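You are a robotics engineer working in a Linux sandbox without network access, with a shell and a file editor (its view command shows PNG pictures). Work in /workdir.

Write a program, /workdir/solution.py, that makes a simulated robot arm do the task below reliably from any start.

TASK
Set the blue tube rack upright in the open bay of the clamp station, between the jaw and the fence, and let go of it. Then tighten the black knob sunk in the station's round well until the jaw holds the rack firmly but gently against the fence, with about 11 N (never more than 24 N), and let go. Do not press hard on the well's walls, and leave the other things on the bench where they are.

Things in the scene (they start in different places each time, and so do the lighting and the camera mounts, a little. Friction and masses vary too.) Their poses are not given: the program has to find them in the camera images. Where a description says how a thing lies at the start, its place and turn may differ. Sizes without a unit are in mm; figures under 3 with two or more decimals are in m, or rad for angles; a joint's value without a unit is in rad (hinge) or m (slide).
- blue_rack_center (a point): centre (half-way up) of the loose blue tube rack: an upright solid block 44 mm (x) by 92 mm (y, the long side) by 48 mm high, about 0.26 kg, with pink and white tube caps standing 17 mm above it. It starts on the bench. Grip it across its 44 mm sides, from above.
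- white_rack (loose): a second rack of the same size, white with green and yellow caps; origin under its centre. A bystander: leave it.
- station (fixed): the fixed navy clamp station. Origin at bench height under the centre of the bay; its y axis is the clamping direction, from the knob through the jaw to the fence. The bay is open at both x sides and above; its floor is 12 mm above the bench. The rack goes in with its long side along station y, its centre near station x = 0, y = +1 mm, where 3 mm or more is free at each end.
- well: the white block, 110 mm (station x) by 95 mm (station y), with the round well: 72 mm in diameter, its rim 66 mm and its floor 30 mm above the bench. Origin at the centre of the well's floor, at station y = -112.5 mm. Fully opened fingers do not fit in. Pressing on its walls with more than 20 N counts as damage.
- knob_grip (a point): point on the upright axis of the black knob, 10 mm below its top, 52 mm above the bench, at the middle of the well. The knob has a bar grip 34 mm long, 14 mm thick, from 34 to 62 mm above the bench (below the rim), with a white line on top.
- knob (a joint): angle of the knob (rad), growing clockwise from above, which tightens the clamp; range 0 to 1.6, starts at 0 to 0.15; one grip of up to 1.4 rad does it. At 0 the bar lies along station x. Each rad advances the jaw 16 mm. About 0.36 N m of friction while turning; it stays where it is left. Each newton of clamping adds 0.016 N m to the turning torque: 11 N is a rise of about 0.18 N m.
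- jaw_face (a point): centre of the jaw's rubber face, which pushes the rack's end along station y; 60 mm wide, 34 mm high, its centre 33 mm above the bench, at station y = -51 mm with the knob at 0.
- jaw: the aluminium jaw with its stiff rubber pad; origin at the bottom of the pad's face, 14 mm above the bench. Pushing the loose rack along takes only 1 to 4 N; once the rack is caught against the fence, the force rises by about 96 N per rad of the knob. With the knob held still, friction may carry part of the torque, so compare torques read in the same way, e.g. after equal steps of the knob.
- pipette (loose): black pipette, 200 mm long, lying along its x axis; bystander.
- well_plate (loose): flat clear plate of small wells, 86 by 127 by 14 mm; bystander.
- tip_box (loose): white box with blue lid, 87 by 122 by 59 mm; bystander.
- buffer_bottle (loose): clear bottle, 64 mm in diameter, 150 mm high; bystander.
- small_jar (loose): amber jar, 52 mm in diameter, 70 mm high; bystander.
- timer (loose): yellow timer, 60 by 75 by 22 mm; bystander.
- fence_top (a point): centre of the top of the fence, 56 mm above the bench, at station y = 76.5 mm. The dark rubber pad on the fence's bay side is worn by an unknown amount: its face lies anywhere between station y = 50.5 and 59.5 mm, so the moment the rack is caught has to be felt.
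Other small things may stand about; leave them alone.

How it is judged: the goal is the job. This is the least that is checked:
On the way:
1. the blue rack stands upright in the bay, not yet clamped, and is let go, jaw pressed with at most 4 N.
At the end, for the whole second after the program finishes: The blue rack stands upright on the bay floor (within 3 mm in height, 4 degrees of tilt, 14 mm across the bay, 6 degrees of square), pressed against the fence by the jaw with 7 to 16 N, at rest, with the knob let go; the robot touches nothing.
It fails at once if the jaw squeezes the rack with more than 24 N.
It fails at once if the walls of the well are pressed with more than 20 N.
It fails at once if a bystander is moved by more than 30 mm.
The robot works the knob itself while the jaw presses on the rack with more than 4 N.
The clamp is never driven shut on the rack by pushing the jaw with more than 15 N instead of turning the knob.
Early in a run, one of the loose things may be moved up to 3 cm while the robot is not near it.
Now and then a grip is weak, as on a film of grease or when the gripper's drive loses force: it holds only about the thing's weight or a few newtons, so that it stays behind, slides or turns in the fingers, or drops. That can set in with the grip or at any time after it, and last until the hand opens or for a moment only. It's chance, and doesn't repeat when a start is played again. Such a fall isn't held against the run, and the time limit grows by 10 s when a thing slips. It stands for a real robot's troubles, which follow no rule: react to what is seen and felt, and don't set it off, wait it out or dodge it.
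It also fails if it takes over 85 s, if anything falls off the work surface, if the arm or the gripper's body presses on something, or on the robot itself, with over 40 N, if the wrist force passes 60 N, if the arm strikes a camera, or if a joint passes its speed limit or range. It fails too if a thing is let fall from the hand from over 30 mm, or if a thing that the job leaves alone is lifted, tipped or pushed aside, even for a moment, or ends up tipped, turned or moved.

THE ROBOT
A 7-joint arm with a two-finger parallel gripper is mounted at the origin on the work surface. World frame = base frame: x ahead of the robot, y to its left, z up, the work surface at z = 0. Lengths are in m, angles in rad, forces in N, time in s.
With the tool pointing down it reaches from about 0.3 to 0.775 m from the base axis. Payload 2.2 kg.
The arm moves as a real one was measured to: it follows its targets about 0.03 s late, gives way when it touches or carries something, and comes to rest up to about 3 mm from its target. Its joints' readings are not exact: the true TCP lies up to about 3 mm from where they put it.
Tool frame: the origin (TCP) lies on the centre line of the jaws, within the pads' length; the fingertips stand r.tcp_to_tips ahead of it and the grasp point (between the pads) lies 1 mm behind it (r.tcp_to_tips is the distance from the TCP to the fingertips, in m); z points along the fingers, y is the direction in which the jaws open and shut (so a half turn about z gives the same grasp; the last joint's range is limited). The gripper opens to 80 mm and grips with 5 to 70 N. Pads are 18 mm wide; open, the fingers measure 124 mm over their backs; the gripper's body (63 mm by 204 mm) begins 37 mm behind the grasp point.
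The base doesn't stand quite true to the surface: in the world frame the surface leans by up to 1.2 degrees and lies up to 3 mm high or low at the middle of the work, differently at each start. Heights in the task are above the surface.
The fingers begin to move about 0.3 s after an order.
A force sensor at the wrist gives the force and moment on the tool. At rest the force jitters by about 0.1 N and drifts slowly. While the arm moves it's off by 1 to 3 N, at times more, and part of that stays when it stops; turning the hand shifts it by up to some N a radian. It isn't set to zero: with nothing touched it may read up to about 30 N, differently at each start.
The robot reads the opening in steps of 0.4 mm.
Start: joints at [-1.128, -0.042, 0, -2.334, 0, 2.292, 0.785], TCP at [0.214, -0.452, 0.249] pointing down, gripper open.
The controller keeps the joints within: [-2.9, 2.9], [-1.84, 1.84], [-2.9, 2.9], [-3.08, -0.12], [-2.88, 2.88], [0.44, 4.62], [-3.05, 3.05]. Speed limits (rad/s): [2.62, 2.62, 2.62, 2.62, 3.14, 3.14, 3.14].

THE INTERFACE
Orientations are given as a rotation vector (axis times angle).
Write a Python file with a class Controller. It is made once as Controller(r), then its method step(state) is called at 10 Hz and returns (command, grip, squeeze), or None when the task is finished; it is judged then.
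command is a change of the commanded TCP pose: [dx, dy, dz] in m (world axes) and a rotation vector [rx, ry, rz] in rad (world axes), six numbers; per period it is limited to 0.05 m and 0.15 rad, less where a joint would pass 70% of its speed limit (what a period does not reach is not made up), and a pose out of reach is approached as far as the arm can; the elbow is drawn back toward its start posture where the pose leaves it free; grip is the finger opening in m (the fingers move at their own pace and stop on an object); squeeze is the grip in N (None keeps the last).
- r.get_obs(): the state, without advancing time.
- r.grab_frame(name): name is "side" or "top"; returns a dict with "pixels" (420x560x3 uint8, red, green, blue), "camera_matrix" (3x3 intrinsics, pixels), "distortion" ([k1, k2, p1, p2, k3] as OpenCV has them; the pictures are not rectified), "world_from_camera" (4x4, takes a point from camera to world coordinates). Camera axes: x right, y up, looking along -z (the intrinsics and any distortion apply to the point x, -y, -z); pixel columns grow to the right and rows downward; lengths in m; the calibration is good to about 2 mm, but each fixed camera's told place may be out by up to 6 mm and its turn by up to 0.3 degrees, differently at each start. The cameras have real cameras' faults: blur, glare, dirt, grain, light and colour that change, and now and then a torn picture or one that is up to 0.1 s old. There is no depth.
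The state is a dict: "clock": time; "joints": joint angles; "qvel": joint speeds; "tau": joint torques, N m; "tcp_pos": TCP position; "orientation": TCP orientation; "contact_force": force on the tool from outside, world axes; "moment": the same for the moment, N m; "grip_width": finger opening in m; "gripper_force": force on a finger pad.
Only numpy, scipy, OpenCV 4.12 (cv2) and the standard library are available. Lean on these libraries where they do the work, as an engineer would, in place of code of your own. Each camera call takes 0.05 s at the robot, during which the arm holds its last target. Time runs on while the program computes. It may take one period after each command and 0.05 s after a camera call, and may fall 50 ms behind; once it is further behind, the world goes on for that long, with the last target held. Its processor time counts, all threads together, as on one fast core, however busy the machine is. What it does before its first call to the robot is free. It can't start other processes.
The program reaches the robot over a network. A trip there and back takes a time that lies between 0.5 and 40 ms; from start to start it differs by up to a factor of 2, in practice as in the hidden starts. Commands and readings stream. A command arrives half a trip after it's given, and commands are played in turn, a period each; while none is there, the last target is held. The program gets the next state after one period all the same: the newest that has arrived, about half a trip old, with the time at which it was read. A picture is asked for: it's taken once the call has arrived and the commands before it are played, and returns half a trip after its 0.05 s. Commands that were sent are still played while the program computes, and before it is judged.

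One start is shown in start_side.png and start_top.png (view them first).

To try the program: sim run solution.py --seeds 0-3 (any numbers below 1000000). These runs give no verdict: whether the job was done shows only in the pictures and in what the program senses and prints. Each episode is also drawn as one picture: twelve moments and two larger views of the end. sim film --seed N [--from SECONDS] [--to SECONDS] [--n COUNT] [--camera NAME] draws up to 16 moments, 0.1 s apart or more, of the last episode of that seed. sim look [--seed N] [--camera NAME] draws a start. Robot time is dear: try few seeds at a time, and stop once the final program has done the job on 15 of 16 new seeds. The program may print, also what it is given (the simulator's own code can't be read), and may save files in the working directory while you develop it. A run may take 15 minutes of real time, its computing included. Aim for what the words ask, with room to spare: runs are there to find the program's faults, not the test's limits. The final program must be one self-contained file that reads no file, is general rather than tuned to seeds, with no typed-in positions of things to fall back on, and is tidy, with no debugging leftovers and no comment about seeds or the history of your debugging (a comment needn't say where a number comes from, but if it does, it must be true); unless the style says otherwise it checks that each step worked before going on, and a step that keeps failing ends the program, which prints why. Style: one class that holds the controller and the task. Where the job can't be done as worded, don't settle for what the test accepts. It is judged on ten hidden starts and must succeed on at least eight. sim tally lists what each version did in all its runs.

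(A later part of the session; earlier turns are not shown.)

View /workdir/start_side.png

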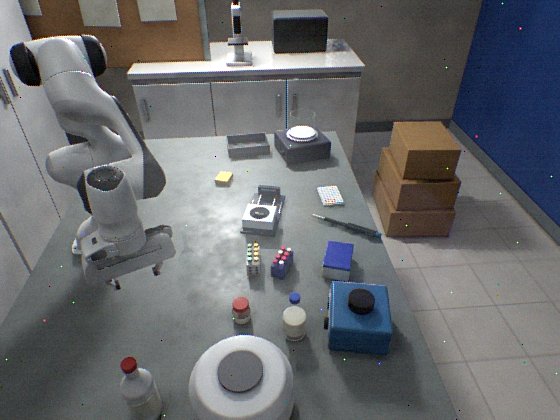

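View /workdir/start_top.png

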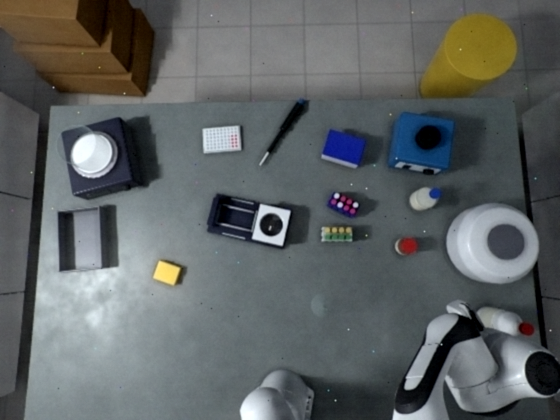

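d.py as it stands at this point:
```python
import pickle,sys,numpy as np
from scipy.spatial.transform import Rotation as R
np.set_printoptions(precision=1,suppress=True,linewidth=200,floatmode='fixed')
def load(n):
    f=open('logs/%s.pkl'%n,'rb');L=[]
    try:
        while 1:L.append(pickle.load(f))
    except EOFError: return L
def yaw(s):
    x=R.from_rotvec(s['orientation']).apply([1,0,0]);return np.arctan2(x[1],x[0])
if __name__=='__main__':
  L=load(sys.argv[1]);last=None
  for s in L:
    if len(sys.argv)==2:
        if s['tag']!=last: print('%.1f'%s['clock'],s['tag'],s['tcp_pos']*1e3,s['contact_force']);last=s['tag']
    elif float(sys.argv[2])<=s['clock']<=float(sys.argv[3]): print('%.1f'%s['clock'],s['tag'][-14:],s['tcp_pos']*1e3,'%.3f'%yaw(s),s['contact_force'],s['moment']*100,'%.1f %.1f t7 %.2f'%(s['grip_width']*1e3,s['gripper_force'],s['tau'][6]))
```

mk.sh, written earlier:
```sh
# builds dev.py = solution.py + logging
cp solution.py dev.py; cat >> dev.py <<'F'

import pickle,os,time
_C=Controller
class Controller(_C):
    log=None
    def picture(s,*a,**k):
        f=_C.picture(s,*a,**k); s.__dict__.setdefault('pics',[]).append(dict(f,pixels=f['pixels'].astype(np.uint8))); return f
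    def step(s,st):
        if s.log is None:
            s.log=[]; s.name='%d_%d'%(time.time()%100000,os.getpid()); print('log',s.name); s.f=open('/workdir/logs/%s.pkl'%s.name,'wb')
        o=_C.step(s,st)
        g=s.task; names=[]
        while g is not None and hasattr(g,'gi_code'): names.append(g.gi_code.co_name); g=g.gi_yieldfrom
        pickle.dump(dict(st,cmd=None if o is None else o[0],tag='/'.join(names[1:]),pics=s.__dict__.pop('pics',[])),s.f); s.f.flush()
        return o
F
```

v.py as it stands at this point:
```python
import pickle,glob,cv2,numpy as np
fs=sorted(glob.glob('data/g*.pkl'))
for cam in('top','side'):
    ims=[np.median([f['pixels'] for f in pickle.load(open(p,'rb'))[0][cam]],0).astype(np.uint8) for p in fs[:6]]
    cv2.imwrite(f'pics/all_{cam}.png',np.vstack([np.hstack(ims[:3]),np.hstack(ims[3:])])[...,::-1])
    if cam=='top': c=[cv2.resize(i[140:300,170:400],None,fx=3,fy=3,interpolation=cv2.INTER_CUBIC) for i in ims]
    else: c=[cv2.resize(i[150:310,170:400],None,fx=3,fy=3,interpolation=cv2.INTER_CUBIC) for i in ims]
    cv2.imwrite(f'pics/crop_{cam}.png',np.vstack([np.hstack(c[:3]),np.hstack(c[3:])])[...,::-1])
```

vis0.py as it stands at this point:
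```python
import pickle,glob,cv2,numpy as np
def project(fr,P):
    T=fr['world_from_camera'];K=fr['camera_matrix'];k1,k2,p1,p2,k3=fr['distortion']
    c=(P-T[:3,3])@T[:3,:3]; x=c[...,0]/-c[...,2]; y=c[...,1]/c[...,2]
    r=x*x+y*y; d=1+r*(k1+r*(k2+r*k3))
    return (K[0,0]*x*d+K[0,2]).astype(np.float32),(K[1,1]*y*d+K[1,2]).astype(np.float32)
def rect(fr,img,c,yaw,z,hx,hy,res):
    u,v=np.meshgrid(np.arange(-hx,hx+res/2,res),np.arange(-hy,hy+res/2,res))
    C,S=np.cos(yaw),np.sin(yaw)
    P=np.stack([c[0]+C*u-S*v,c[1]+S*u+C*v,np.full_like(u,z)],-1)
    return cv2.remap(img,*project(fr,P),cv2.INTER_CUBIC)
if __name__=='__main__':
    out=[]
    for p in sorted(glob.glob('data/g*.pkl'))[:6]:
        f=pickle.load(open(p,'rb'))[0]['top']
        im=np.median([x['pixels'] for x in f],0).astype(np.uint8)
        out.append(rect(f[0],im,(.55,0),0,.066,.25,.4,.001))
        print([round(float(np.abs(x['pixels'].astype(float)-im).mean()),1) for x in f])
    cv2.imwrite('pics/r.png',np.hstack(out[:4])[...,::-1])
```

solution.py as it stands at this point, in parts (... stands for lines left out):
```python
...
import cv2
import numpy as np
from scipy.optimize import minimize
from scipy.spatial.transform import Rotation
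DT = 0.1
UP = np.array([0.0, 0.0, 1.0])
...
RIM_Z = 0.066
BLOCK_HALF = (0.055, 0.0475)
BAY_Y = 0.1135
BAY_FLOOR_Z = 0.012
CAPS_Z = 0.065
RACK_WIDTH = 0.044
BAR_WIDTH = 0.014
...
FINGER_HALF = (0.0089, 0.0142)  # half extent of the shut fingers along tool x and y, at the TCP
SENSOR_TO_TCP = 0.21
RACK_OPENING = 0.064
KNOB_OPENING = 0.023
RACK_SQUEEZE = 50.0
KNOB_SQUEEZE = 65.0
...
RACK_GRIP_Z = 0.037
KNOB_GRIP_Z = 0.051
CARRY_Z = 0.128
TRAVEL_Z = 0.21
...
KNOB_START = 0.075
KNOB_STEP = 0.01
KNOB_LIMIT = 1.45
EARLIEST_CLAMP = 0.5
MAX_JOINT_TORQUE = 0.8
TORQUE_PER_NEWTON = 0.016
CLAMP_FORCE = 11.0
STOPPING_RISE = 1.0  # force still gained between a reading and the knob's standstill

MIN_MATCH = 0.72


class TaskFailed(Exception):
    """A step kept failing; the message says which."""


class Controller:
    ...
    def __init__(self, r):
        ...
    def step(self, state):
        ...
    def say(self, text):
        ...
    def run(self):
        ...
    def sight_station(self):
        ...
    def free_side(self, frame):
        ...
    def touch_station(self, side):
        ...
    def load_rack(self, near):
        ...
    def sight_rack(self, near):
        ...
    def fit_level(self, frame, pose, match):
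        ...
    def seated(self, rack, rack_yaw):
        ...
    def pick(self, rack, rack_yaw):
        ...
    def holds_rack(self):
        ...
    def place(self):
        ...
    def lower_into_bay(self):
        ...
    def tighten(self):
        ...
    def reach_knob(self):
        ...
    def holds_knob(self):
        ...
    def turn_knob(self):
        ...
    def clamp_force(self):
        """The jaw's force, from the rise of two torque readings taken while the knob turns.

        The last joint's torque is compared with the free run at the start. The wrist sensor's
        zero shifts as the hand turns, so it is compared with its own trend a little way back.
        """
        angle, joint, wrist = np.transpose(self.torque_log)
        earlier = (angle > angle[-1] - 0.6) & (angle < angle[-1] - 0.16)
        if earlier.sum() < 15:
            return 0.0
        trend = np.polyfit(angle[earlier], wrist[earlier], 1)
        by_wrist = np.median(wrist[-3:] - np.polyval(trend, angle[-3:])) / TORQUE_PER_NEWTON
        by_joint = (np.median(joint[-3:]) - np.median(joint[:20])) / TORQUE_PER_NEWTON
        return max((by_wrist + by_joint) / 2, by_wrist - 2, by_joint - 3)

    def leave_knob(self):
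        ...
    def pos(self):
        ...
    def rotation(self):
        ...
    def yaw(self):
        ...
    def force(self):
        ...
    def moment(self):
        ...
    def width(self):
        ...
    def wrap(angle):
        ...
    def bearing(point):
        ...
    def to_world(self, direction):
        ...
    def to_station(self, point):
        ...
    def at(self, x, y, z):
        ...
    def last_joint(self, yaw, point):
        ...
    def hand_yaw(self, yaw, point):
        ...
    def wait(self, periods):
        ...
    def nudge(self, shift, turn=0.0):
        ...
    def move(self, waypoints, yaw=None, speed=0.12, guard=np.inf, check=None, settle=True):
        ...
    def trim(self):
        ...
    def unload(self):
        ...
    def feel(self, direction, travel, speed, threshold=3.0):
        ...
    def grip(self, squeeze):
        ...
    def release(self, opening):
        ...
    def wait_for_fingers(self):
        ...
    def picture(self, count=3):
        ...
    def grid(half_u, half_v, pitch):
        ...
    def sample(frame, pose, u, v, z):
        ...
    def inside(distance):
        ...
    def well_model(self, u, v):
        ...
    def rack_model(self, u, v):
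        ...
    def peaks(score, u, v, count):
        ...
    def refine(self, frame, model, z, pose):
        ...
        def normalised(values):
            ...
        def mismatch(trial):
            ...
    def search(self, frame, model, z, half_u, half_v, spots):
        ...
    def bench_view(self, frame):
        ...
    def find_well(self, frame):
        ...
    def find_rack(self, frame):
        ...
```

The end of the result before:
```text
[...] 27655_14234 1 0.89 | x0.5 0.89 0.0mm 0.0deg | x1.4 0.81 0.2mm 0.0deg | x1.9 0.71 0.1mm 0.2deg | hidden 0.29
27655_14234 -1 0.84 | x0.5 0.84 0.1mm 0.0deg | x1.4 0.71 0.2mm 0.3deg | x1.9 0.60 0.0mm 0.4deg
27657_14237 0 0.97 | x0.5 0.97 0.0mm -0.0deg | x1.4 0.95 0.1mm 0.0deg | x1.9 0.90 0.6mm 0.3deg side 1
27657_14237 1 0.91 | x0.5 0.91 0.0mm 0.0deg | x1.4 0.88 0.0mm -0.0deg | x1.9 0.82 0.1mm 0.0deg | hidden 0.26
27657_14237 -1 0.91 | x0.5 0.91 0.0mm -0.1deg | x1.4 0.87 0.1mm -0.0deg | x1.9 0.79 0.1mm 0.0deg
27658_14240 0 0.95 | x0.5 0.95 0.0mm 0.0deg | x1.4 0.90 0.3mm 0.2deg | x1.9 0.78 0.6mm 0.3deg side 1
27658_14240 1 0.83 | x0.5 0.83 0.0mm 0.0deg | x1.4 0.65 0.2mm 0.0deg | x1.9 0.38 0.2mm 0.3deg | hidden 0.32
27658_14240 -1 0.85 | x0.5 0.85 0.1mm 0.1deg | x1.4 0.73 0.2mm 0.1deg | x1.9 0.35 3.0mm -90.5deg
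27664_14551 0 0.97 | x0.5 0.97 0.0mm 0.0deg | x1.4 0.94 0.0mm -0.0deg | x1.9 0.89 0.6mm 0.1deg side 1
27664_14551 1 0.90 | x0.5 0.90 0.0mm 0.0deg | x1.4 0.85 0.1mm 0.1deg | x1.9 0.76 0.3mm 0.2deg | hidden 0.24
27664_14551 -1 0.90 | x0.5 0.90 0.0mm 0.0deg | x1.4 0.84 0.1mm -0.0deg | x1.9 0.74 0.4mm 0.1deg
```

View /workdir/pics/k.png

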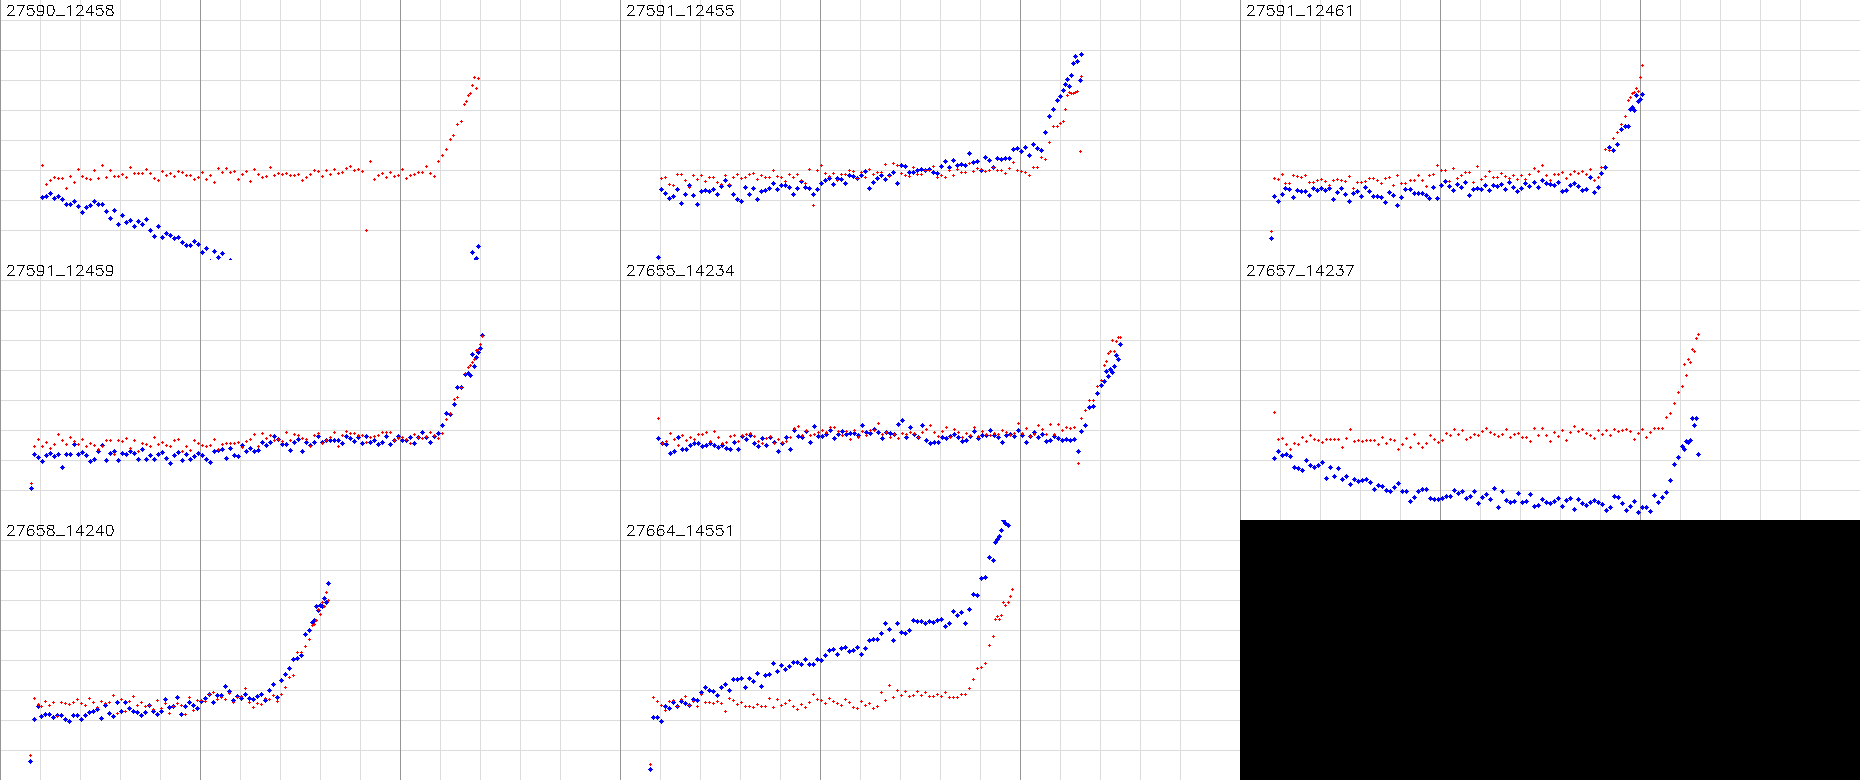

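```bash
cd /workdir; python3 - <<'E'
s=open('solution.py').read()
s=s.replace("MIN_MATCH = 0.72","MIN_MATCH = 0.62").replace("STOPPING_RISE = 1.0","STOPPING_RISE = 1.4")
s=s.replace("max((by_wrist + by_joint) / 2, by_wrist - 2, by_joint - 3)","max((by_wrist + by_joint) / 2, max(by_wrist, by_joint) - 3)")
open('solution.py','w').write(s)
E
cat > inj.sh <<'E'
# inj.sh name drop_y bay_shift knob_weak_force
sh mk.sh; cp dev.py $1.py; cat >> $1.py <<F
_D=Controller
class Controller(_D):
    dropped=0; weak=0; shifted=0
    def lower_into_bay(s):
        global BAY_Y
        keep=BAY_Y
        if not s.shifted: BAY_Y+=$3; s.shifted=1
        r=yield from _D.lower_into_bay(s)
        BAY_Y=keep
        return r
    def step(s,st):
        o=_D.step(s,st)
        if o is None: return o
        c,g,q=o
        if $2 is not None and not s.dropped and s.holds_rack() and st['gripper_force']>20 and s.to_station(s.pos)[1]>$2:
            s.dropped=1; print('INJECT drop',st['clock'])
        if 0<s.dropped<4: s.dropped+=1; g=0.048
        if $4 is not None and not s.weak and s.torque_log and s.clamp_force()>$4: s.weak=1; print('INJECT weak',st['clock'])
        if s.weak==1:
            q=5
            if g>0.01: s.weak=2
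        return c,g,q
F
E
sh inj.sh ia -0.2 0 3; sh inj.sh ib -0.09 0 None; sh inj.sh ic 0.1 0 None;  sh inj.sh id None -0.008 7
(sim run ia.py --seeds 8; sim run ib.py --seeds 7; sim run ic.py --seeds 6; sim run id.py --seeds 11) | grep -v "^[0-9] run"
```

```text
seed 8: ran (36.61 s, 0.72 s of it while the program computed)
  peaks (forces smoothed over 0.04 s; joint_speed as a share of its limit): {'wrist_N': 5.02, 'joint_speed': 0.38}
  printed:
    /workdir/ia.py:616: SyntaxWarning: "is not" with 'float' literal. Did you mean "!="?
      if -0.2 is not None and not s.dropped and s.holds_rack() and st['gripper_force']>20 and s.to_station(s.pos)[1]>-0.2:
    /workdir/ia.py:619: SyntaxWarning: "is not" with 'int' literal. Did you mean "!="?
      if 3 is not None and not s.weak and s.torque_log and s.clamp_force()>3: s.weak=1; print('INJECT weak',st['clock'])
    log 27905_21336
    [ 12.6 s] station touched, [-1.8  5.3 -0.4] mm from where it was seen
    [ 14.1 s] rack match 0.92 [ 0.45534971 -0.22323099  1.44842724] 0.0
    [ 14.4 s] rack at x -100.7 mm, y -407.1 mm, 73.2 deg from the bay
    INJECT drop 20.8417
    [ 21.5 s] the rack does not sit right in the fingers: putting it back
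    [ 30.0 s] rack match 0.54 [ 0.49921026 -0.09422954  1.18516219] 0.0
    [ 31.2 s] rack match 0.54 [ 0.49919368 -0.09422864  1.18520573] 0.0
    [ 33.6 s] rack match 0.55 [ 0.49901085 -0.09426674  1.17267458] 0.0
    [ 34.9 s] rack match 0.55 [ 0.49902499 -0.09436458  1.17767023] 0.0
    [ 34.9 s] giving up: the rack is not seen standing upright
seed 8 drawn, picture: /workdir/pics/film_25_8.png
seed 7: ran (63.28 s, 0.68 s of it while the program computed)
  peaks (forces smoothed over 0.04 s; joint_speed as a share of its limit): {'wrist_N': 7.0, 'joint_speed': 0.49}
  printed:
    /workdir/ib.py:616: SyntaxWarning: "is not" with 'float' literal. Did you mean "!="?
      if -0.09 is not None and not s.dropped and s.holds_rack() and st['gripper_force']>20 and s.to_station(s.pos)[1]>-0.09:
    log 27967_22707
    [ 12.3 s] station touched, [1.9 3.9 3.4] mm from where it was seen
    [ 14.0 s] rack match 0.90 [ 0.64492178 -0.16867862  4.03779427] 0.0
    [ 14.5 s] rack at x 131.4 mm, y -352.5 mm, 60.6 deg from the bay
    INJECT drop 21.375
    [ 22.2 s] the rack does not sit right in the fingers: putting it back
    [ 29.4 s] rack match 0.90 [ 0.63984644 -0.16562864  4.04622723] 0.0
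    [ 29.8 s] rack at x 125.9 mm, y -350.4 mm, 61.1 deg from the bay
    [ 41.4 s] contact 6.4 mm above the expected floor [ 0.25344635 -0.11098207  0.03617607]
    [ 41.4 s] rack set down in the bay
    [ 44.5 s] rack match 0.91 [0.57307242 0.2018692  6.11843452] 0.012
    [ 45.0 s] rack at x 1.0 mm, y 1.7 mm, -0.2 deg from the bay
    [ 62.0 s] clamped with 11.1 N at a knob angle of 1.00 rad
    [ 62.0 s] done
seed 7 drawn, picture: /workdir/pics/film_26_7.png
seed 6: ran (51.55 s, 1.27 s of it while the program computed)
  peaks (forces smoothed over 0.04 s; joint_speed as a share of its limit): {'wrist_N': 7.03, 'joint_speed': 0.49}
  printed:
    /workdir/ic.py:616: SyntaxWarning: "is not" with 'float' literal. Did you mean "!="?
      if 0.1 is not None and not s.dropped and s.holds_rack() and st['gripper_force']>20 and s.to_station(s.pos)[1]>0.1:
    log 28081_23765
    [ 12.4 s] station touched, [2.1 3.5 4.1] mm from where it was seen
    [ 13.7 s] rack match 0.92 [ 0.43448549 -0.14182515  5.85404742] 0.0
    [ 14.2 s] rack at x 24.5 mm, y -330.7 mm, -20.5 deg from the bay
    INJECT drop 22.0417
    [ 22.8 s] the rack does not sit right in the fingers: putting it back
    [ 32.4 s] rack match 0.42 [0.43539104 0.23982365 3.04773295] 0.012
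    [ 33.6 s] rack match 0.43 [0.43524839 0.23960179 3.0413089 ] 0.012
    [ 36.4 s] rack match 0.92 [ 0.43214046  0.19557913 -0.06358343] 0.012
    [ 36.9 s] rack at x -1.9 mm, y 5.6 mm, 0.4 deg from the bay
    [ 43.5 s] the grip on the knob is weak: gripping again
    [ 45.1 s] the grip on the knob is weak: gripping again
    [ 46.7 s] the grip on the knob is weak: gripping again
    [ 48.3 s] the grip on the knob is weak: gripping again
    [ 50.2 s] giving up: the grip on the knob keeps failing
seed 6 drawn, picture: /workdir/pics/film_27_6.png
seed 11: ran (52.01 s, 0.78 s of it while the program computed)
  peaks (forces smoothed over 0.04 s; joint_speed as a share of its limit): {'wrist_N': 5.29, 'joint_speed': 0.46}
  printed:
    /workdir/id.py:619: SyntaxWarning: "is not" with 'int' literal. Did you mean "!="?
      if 7 is not None and not s.weak and s.torque_log and s.clamp_force()>7: s.weak=1; print('INJECT weak',st['clock'])
    log 28152_24970
    [ 12.4 s] station touched, [ 6.4  2.9 -4.3] mm from where it was seen
    [ 14.0 s] rack match 0.89 [ 0.52261137 -0.10250113  5.16503056] 0.0
    [ 14.6 s] rack at x 118.4 mm, y -287.6 mm, -48.1 deg from the bay
    [ 24.8 s] contact 36.1 mm above the expected floor [-0.3003199   0.1461844  -0.07122993]
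    [ 28.9 s] contact -1.6 mm above the expected floor [-0.23855849 -0.03320826 -0.03889774]
    [ 28.9 s] rack set down in the bay
    [ 32.0 s] rack match 0.93 [0.48710856 0.20317954 6.00195308] 0.012
    [ 32.6 s] rack at x 0.0 mm, y -3.6 mm, -0.1 deg from the bay
    INJECT weak 46.3917
    [ 47.1 s] the grip on the knob is weak: gripping again
    [ 50.7 s] clamped with 11.6 N at a knob angle of 0.80 rad
    [ 50.7 s] done
seed 11 drawn, picture: /workdir/pics/film_28_11.png
```

```bash
cd /workdir; python3 d.py 28081_23765 41.5 45.5; sim film --seed 8 --from 20.8 --to 22.3 --n 12 --camera side
```

View /workdir/pics/film_25_8.png

```text
41.5 nob/move/nudge [427.2  80.0  67.4] 2.635 [-2.6  3.0  0.7] [ 4.7  9.6 12.3] 22.9 0.0 t7 0.10
41.6 nob/move/nudge [427.2  80.0  64.5] 2.635 [-2.4  3.2  0.4] [ 6.7  8.3 15.3] 22.9 0.0 t7 0.11
41.7 nob/move/nudge [427.2  80.0  61.6] 2.635 [-2.4  3.3  0.9] [ 5.8  7.7 14.4] 22.9 0.0 t7 0.11
41.8 nob/move/nudge [427.2  80.0  58.9] 2.635 [-2.5  2.9  0.7] [ 5.2  9.6 13.7] 22.9 0.0 t7 0.09
41.9 nob/move/nudge [427.3  80.0  56.9] 2.635 [-2.7  3.3  0.4] [ 4.1  8.2 13.9] 22.9 0.0 t7 0.09
42.0 nob/move/nudge [427.3  80.0  55.9] 2.635 [-3.0  2.8  0.8] [ 4.1  9.6 14.3] 22.9 0.0 t7 0.08
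42.1 nob/move/nudge [427.4  80.0  55.6] 2.636 [-2.9  3.1  0.8] [ 4.9  9.6 15.8] 22.9 0.0 t7 0.08
42.2 nob/move/nudge [427.5  80.0  55.6] 2.636 [-2.9  3.1  0.6] [ 4.5 10.0 13.7] 22.9 0.0 t7 0.07
42.3 r_fingers/wait [427.5  80.0  55.6] 2.635 [-2.8  3.1  1.0] [ 6.3  7.2 14.8] 22.9 0.0 t7 0.01
42.4 r_fingers/wait [427.5  80.0  55.6] 2.635 [-2.7  3.5  0.7] [ 4.9  8.9 13.1] 22.9 0.0 t7 -0.04
42.5 r_fingers/wait [427.5  80.1  55.6] 2.634 [-2.9  3.3  0.6] [ 6.4  8.2 15.0] 22.9 0.0 t7 -0.10
42.6 r_fingers/wait [427.4  80.1  55.6] 2.634 [-2.9  3.1  0.4] [ 5.1  8.7 14.1] 22.9 0.0 t7 -0.14
42.7 r_fingers/wait [427.4  80.1  55.6] 2.634 [-4.4  0.5  1.8] [-55.7  52.5  25.9] 19.0 9.0 t7 -0.12
42.8 r_fingers/wait [427.4  80.1  55.6] 2.637 [-4.0  2.2  2.9] [-15.0  40.0  40.3] 17.4 52.2 t7 0.15
42.9 r_fingers/wait [427.4  80.0  55.5] 2.637 [-4.3  2.6  3.4] [-5.6 40.7 39.4] 17.4 52.3 t7 0.13
43.0 r_fingers/wait [427.4  80.0  55.5] 2.637 [-4.4  2.4  3.5] [-4.1 42.6 39.0] 17.4 52.3 t7 0.13
43.1 r_fingers/wait [427.4  80.0  55.5] 2.637 [-4.3  2.7  3.7] [-5.6 43.9 39.8] 17.4 52.3 t7 0.12
43.2 r_fingers/wait [427.4  80.0  55.5] 2.637 [-4.7  2.6  3.8] [-5.6 44.2 40.6] 17.4 52.3 t7 0.12
43.3 r_fingers/wait [427.6  79.9  55.6] 2.635 [-2.6  3.1  0.8] [ 4.8  9.1 13.6] 20.9 0.0 t7 -0.04
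43.4 r_fingers/wait [427.6  80.0  55.6] 2.634 [-2.6  3.2  0.7] [ 5.3  7.6 13.7] 22.9 0.0 t7 -0.05
43.5 ten/move/nudge [427.5  80.2  55.6] 2.634 [-2.8  3.0  0.7] [ 5.3  8.5 12.2] 22.9 0.0 t7 -0.09
43.6 ten/move/nudge [427.5  80.1  55.6] 2.634 [-2.4  3.2  0.8] [ 4.4  7.8 12.7] 22.9 0.0 t7 -0.14
43.7 ten/move/nudge [427.5  80.1  55.6] 2.634 [-2.7  3.0  0.9] [ 4.4  7.2 13.8] 22.9 0.0 t7 -0.13
43.8 ten/move/nudge [427.5  80.1  55.6] 2.634 [-2.8  3.2  0.7] [ 1.8  8.9 13.7] 22.9 0.0 t7 -0.13
43.9 r_fingers/wait [427.5  80.2  55.6] 2.634 [-2.5  3.2  1.0] [ 5.2  6.6 13.8] 22.9 0.0 t7 -0.14
44.0 r_fingers/wait [427.5  80.1  55.6] 2.634 [-2.6  3.1  0.9] [ 4.8  7.3 13.3] 22.9 0.0 t7 -0.13
44.1 r_fingers/wait [427.5  80.1  55.6] 2.634 [-2.5  3.1  0.8] [ 2.7 10.4 12.4] 22.9 0.0 t7 -0.13
44.2 r_fingers/wait [427.5  80.1  55.6] 2.634 [-2.5  3.4  0.7] [ 5.5  7.4 14.0] 22.9 0.0 t7 -0.14
44.3 r_fingers/wait [427.5  80.1  55.6] 2.634 [-4.0  1.0  2.0] [-42.8  33.3  13.6] 19.0 1.8 t7 -0.13
44.4 r_fingers/wait [427.5  80.0  55.5] 2.637 [-4.7  2.3  3.8] [-11.2  51.4  38.1] 17.0 53.4 t7 0.17
44.5 r_fingers/wait [427.5  80.0  55.5] 2.637 [-4.7  2.3  4.0] [-6.0 51.8 37.6] 17.0 53.5 t7 0.13
44.6 r_fingers/wait [427.5  80.0  55.5] 2.637 [-4.7  2.3  4.2] [-8.0 52.8 38.9] 17.0 53.6 t7 0.12
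44.7 r_fingers/wait [427.5  80.0  55.5] 2.637 [-5.0  2.2  4.0] [-8.5 54.1 39.1] 17.0 53.6 t7 0.11
44.8 r_fingers/wait [427.5  80.0  55.5] 2.637 [-4.8  2.3  4.1] [-9.3 53.8 39.0] 17.0 53.6 t7 0.12
44.9 r_fingers/wait [427.5  80.0  55.5] 2.635 [-2.7  3.2  0.5] [ 4.6  9.0 13.4] 20.9 0.0 t7 -0.03
45.0 r_fingers/wait [427.5  80.0  55.5] 2.635 [-2.4  2.9  0.5] [ 4.5  7.7 13.5] 22.9 0.0 t7 -0.05
45.1 ten/move/nudge [427.5  80.1  55.5] 2.635 [-2.6  2.9  0.8] [ 4.3  8.3 14.7] 22.9 0.0 t7 -0.05
45.2 ten/move/nudge [427.5  80.1  55.5] 2.634 [-2.6  2.8  0.7] [ 5.8  8.0 14.4] 22.9 0.0 t7 -0.08
45.3 ten/move/nudge [427.5  80.1  55.5] 2.634 [-2.4  3.1  0.6] [ 4.8  8.2 13.1] 22.9 0.0 t7 -0.10
45.4 ten/move/nudge [427.5  80.1  55.5] 2.634 [-2.7  3.2  0.8] [ 5.4  6.9 13.8] 22.9 0.0 t7 -0.12
picture: /workdir/pics/part_0_8.png
```

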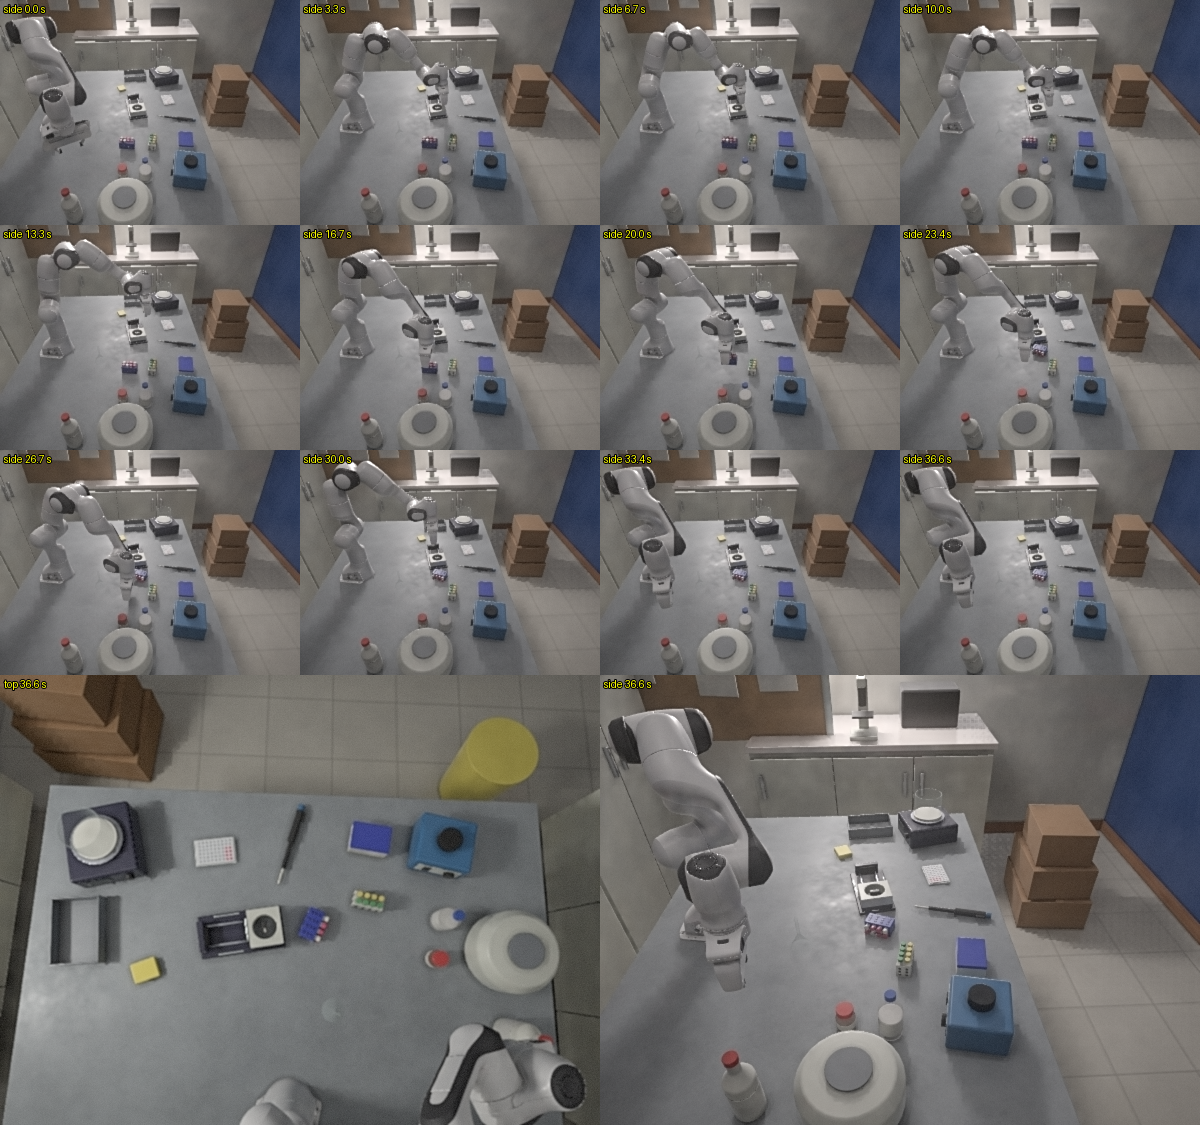

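```bash
cd /workdir; cat > h.py <<'E'
import pickle,glob,cv2,numpy as np
from vis0 import project
fs=sorted(glob.glob('data/g*.pkl'));out=[]
for k in(3,5,0):
    F=pickle.load(open(fs[k],'rb'))[0];f=F['side'][0]
    im=np.median([x['pixels'] for x in F['side']],0).astype(np.uint8)
    big=cv2.resize(im[170:290,150:270],None,fx=6,fy=6,interpolation=cv2.INTER_CUBIC)
    for xy in((.345,.02),(.26,-.13)):
      for z in(0,.05,.1):
        u,v=project(f,np.r_[xy,z]);p=(int((u-150+.5)*6),int((v-170+.5)*6));cv2.circle(big,p,3,(255,0,0),-1);cv2.putText(big,str(z),p,0,.4,(255,0,0))
    out.append(big)
cv2.imwrite('pics/r.png',np.hstack(out)[...,::-1])
E
python3 h.py
python3 - <<'E'
import glob,os,numpy as np
from d import *
for p in sorted(glob.glob('logs/2*.pkl')):
    n=os.path.basename(p)[:-4];L=load(n);K=[s for s in L if 'turn_knob' in s['tag']]
    if K: print(n,[round(s['grip_width']*1e3,1) for s in K[:3]],'minF %.0f'%min(s['gripper_force'] for s in K),'q7 %.2f'%max(abs(s['joints'][6]) for s in L),'maxrot %.3f'%max(np.linalg.norm(s['cmd'][3:]) for s in L[:-1]),'maxtau %.2f'%max(s['tau'][6] for s in K))
E
```

View /workdir/pics/r.png

```text
27395_8543 [13.8, 13.8, 13.8] minF 65 q7 1.80 maxrot 0.196 maxtau 0.68
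27395_8544 [13.8, 13.8, 13.8] minF 65 q7 1.82 maxrot 0.196 maxtau 0.66
27395_8545 [13.8, 13.8, 13.8] minF 63 q7 2.35 maxrot 0.196 maxtau 0.95
27395_8547 [13.8, 13.8, 13.8] minF 64 q7 2.17 maxrot 0.175 maxtau 0.64
27590_12458 [13.8, 13.8, 13.8] minF 63 q7 2.15 maxrot 0.196 maxtau 0.65
27591_12455 [13.8, 13.8, 13.8] minF 62 q7 2.21 maxrot 0.196 maxtau 0.66
27591_12459 [13.8, 13.8, 13.8] minF 64 q7 2.00 maxrot 0.196 maxtau 0.66
27591_12461 [13.8, 13.8, 13.8] minF 65 q7 2.12 maxrot 0.175 maxtau 0.67
27655_14234 [13.8, 13.8, 13.8] minF 64 q7 1.83 maxrot 0.175 maxtau 0.65
27657_14237 [13.8, 13.8, 13.8] minF 64 q7 2.25 maxrot 0.196 maxtau 0.66
27658_14240 [13.8, 13.8, 13.8] minF 64 q7 1.96 maxrot 0.196 maxtau 0.66
27664_14551 [13.8, 13.8, 13.8] minF 64 q7 2.24 maxrot 0.175 maxtau 0.67
27967_22707 [13.8, 13.8, 13.8] minF 65 q7 2.11 maxrot 0.175 maxtau 0.66
28152_24970 [13.8, 13.8, 13.8] minF 64 q7 1.97 maxrot 0.196 maxtau 0.65
```

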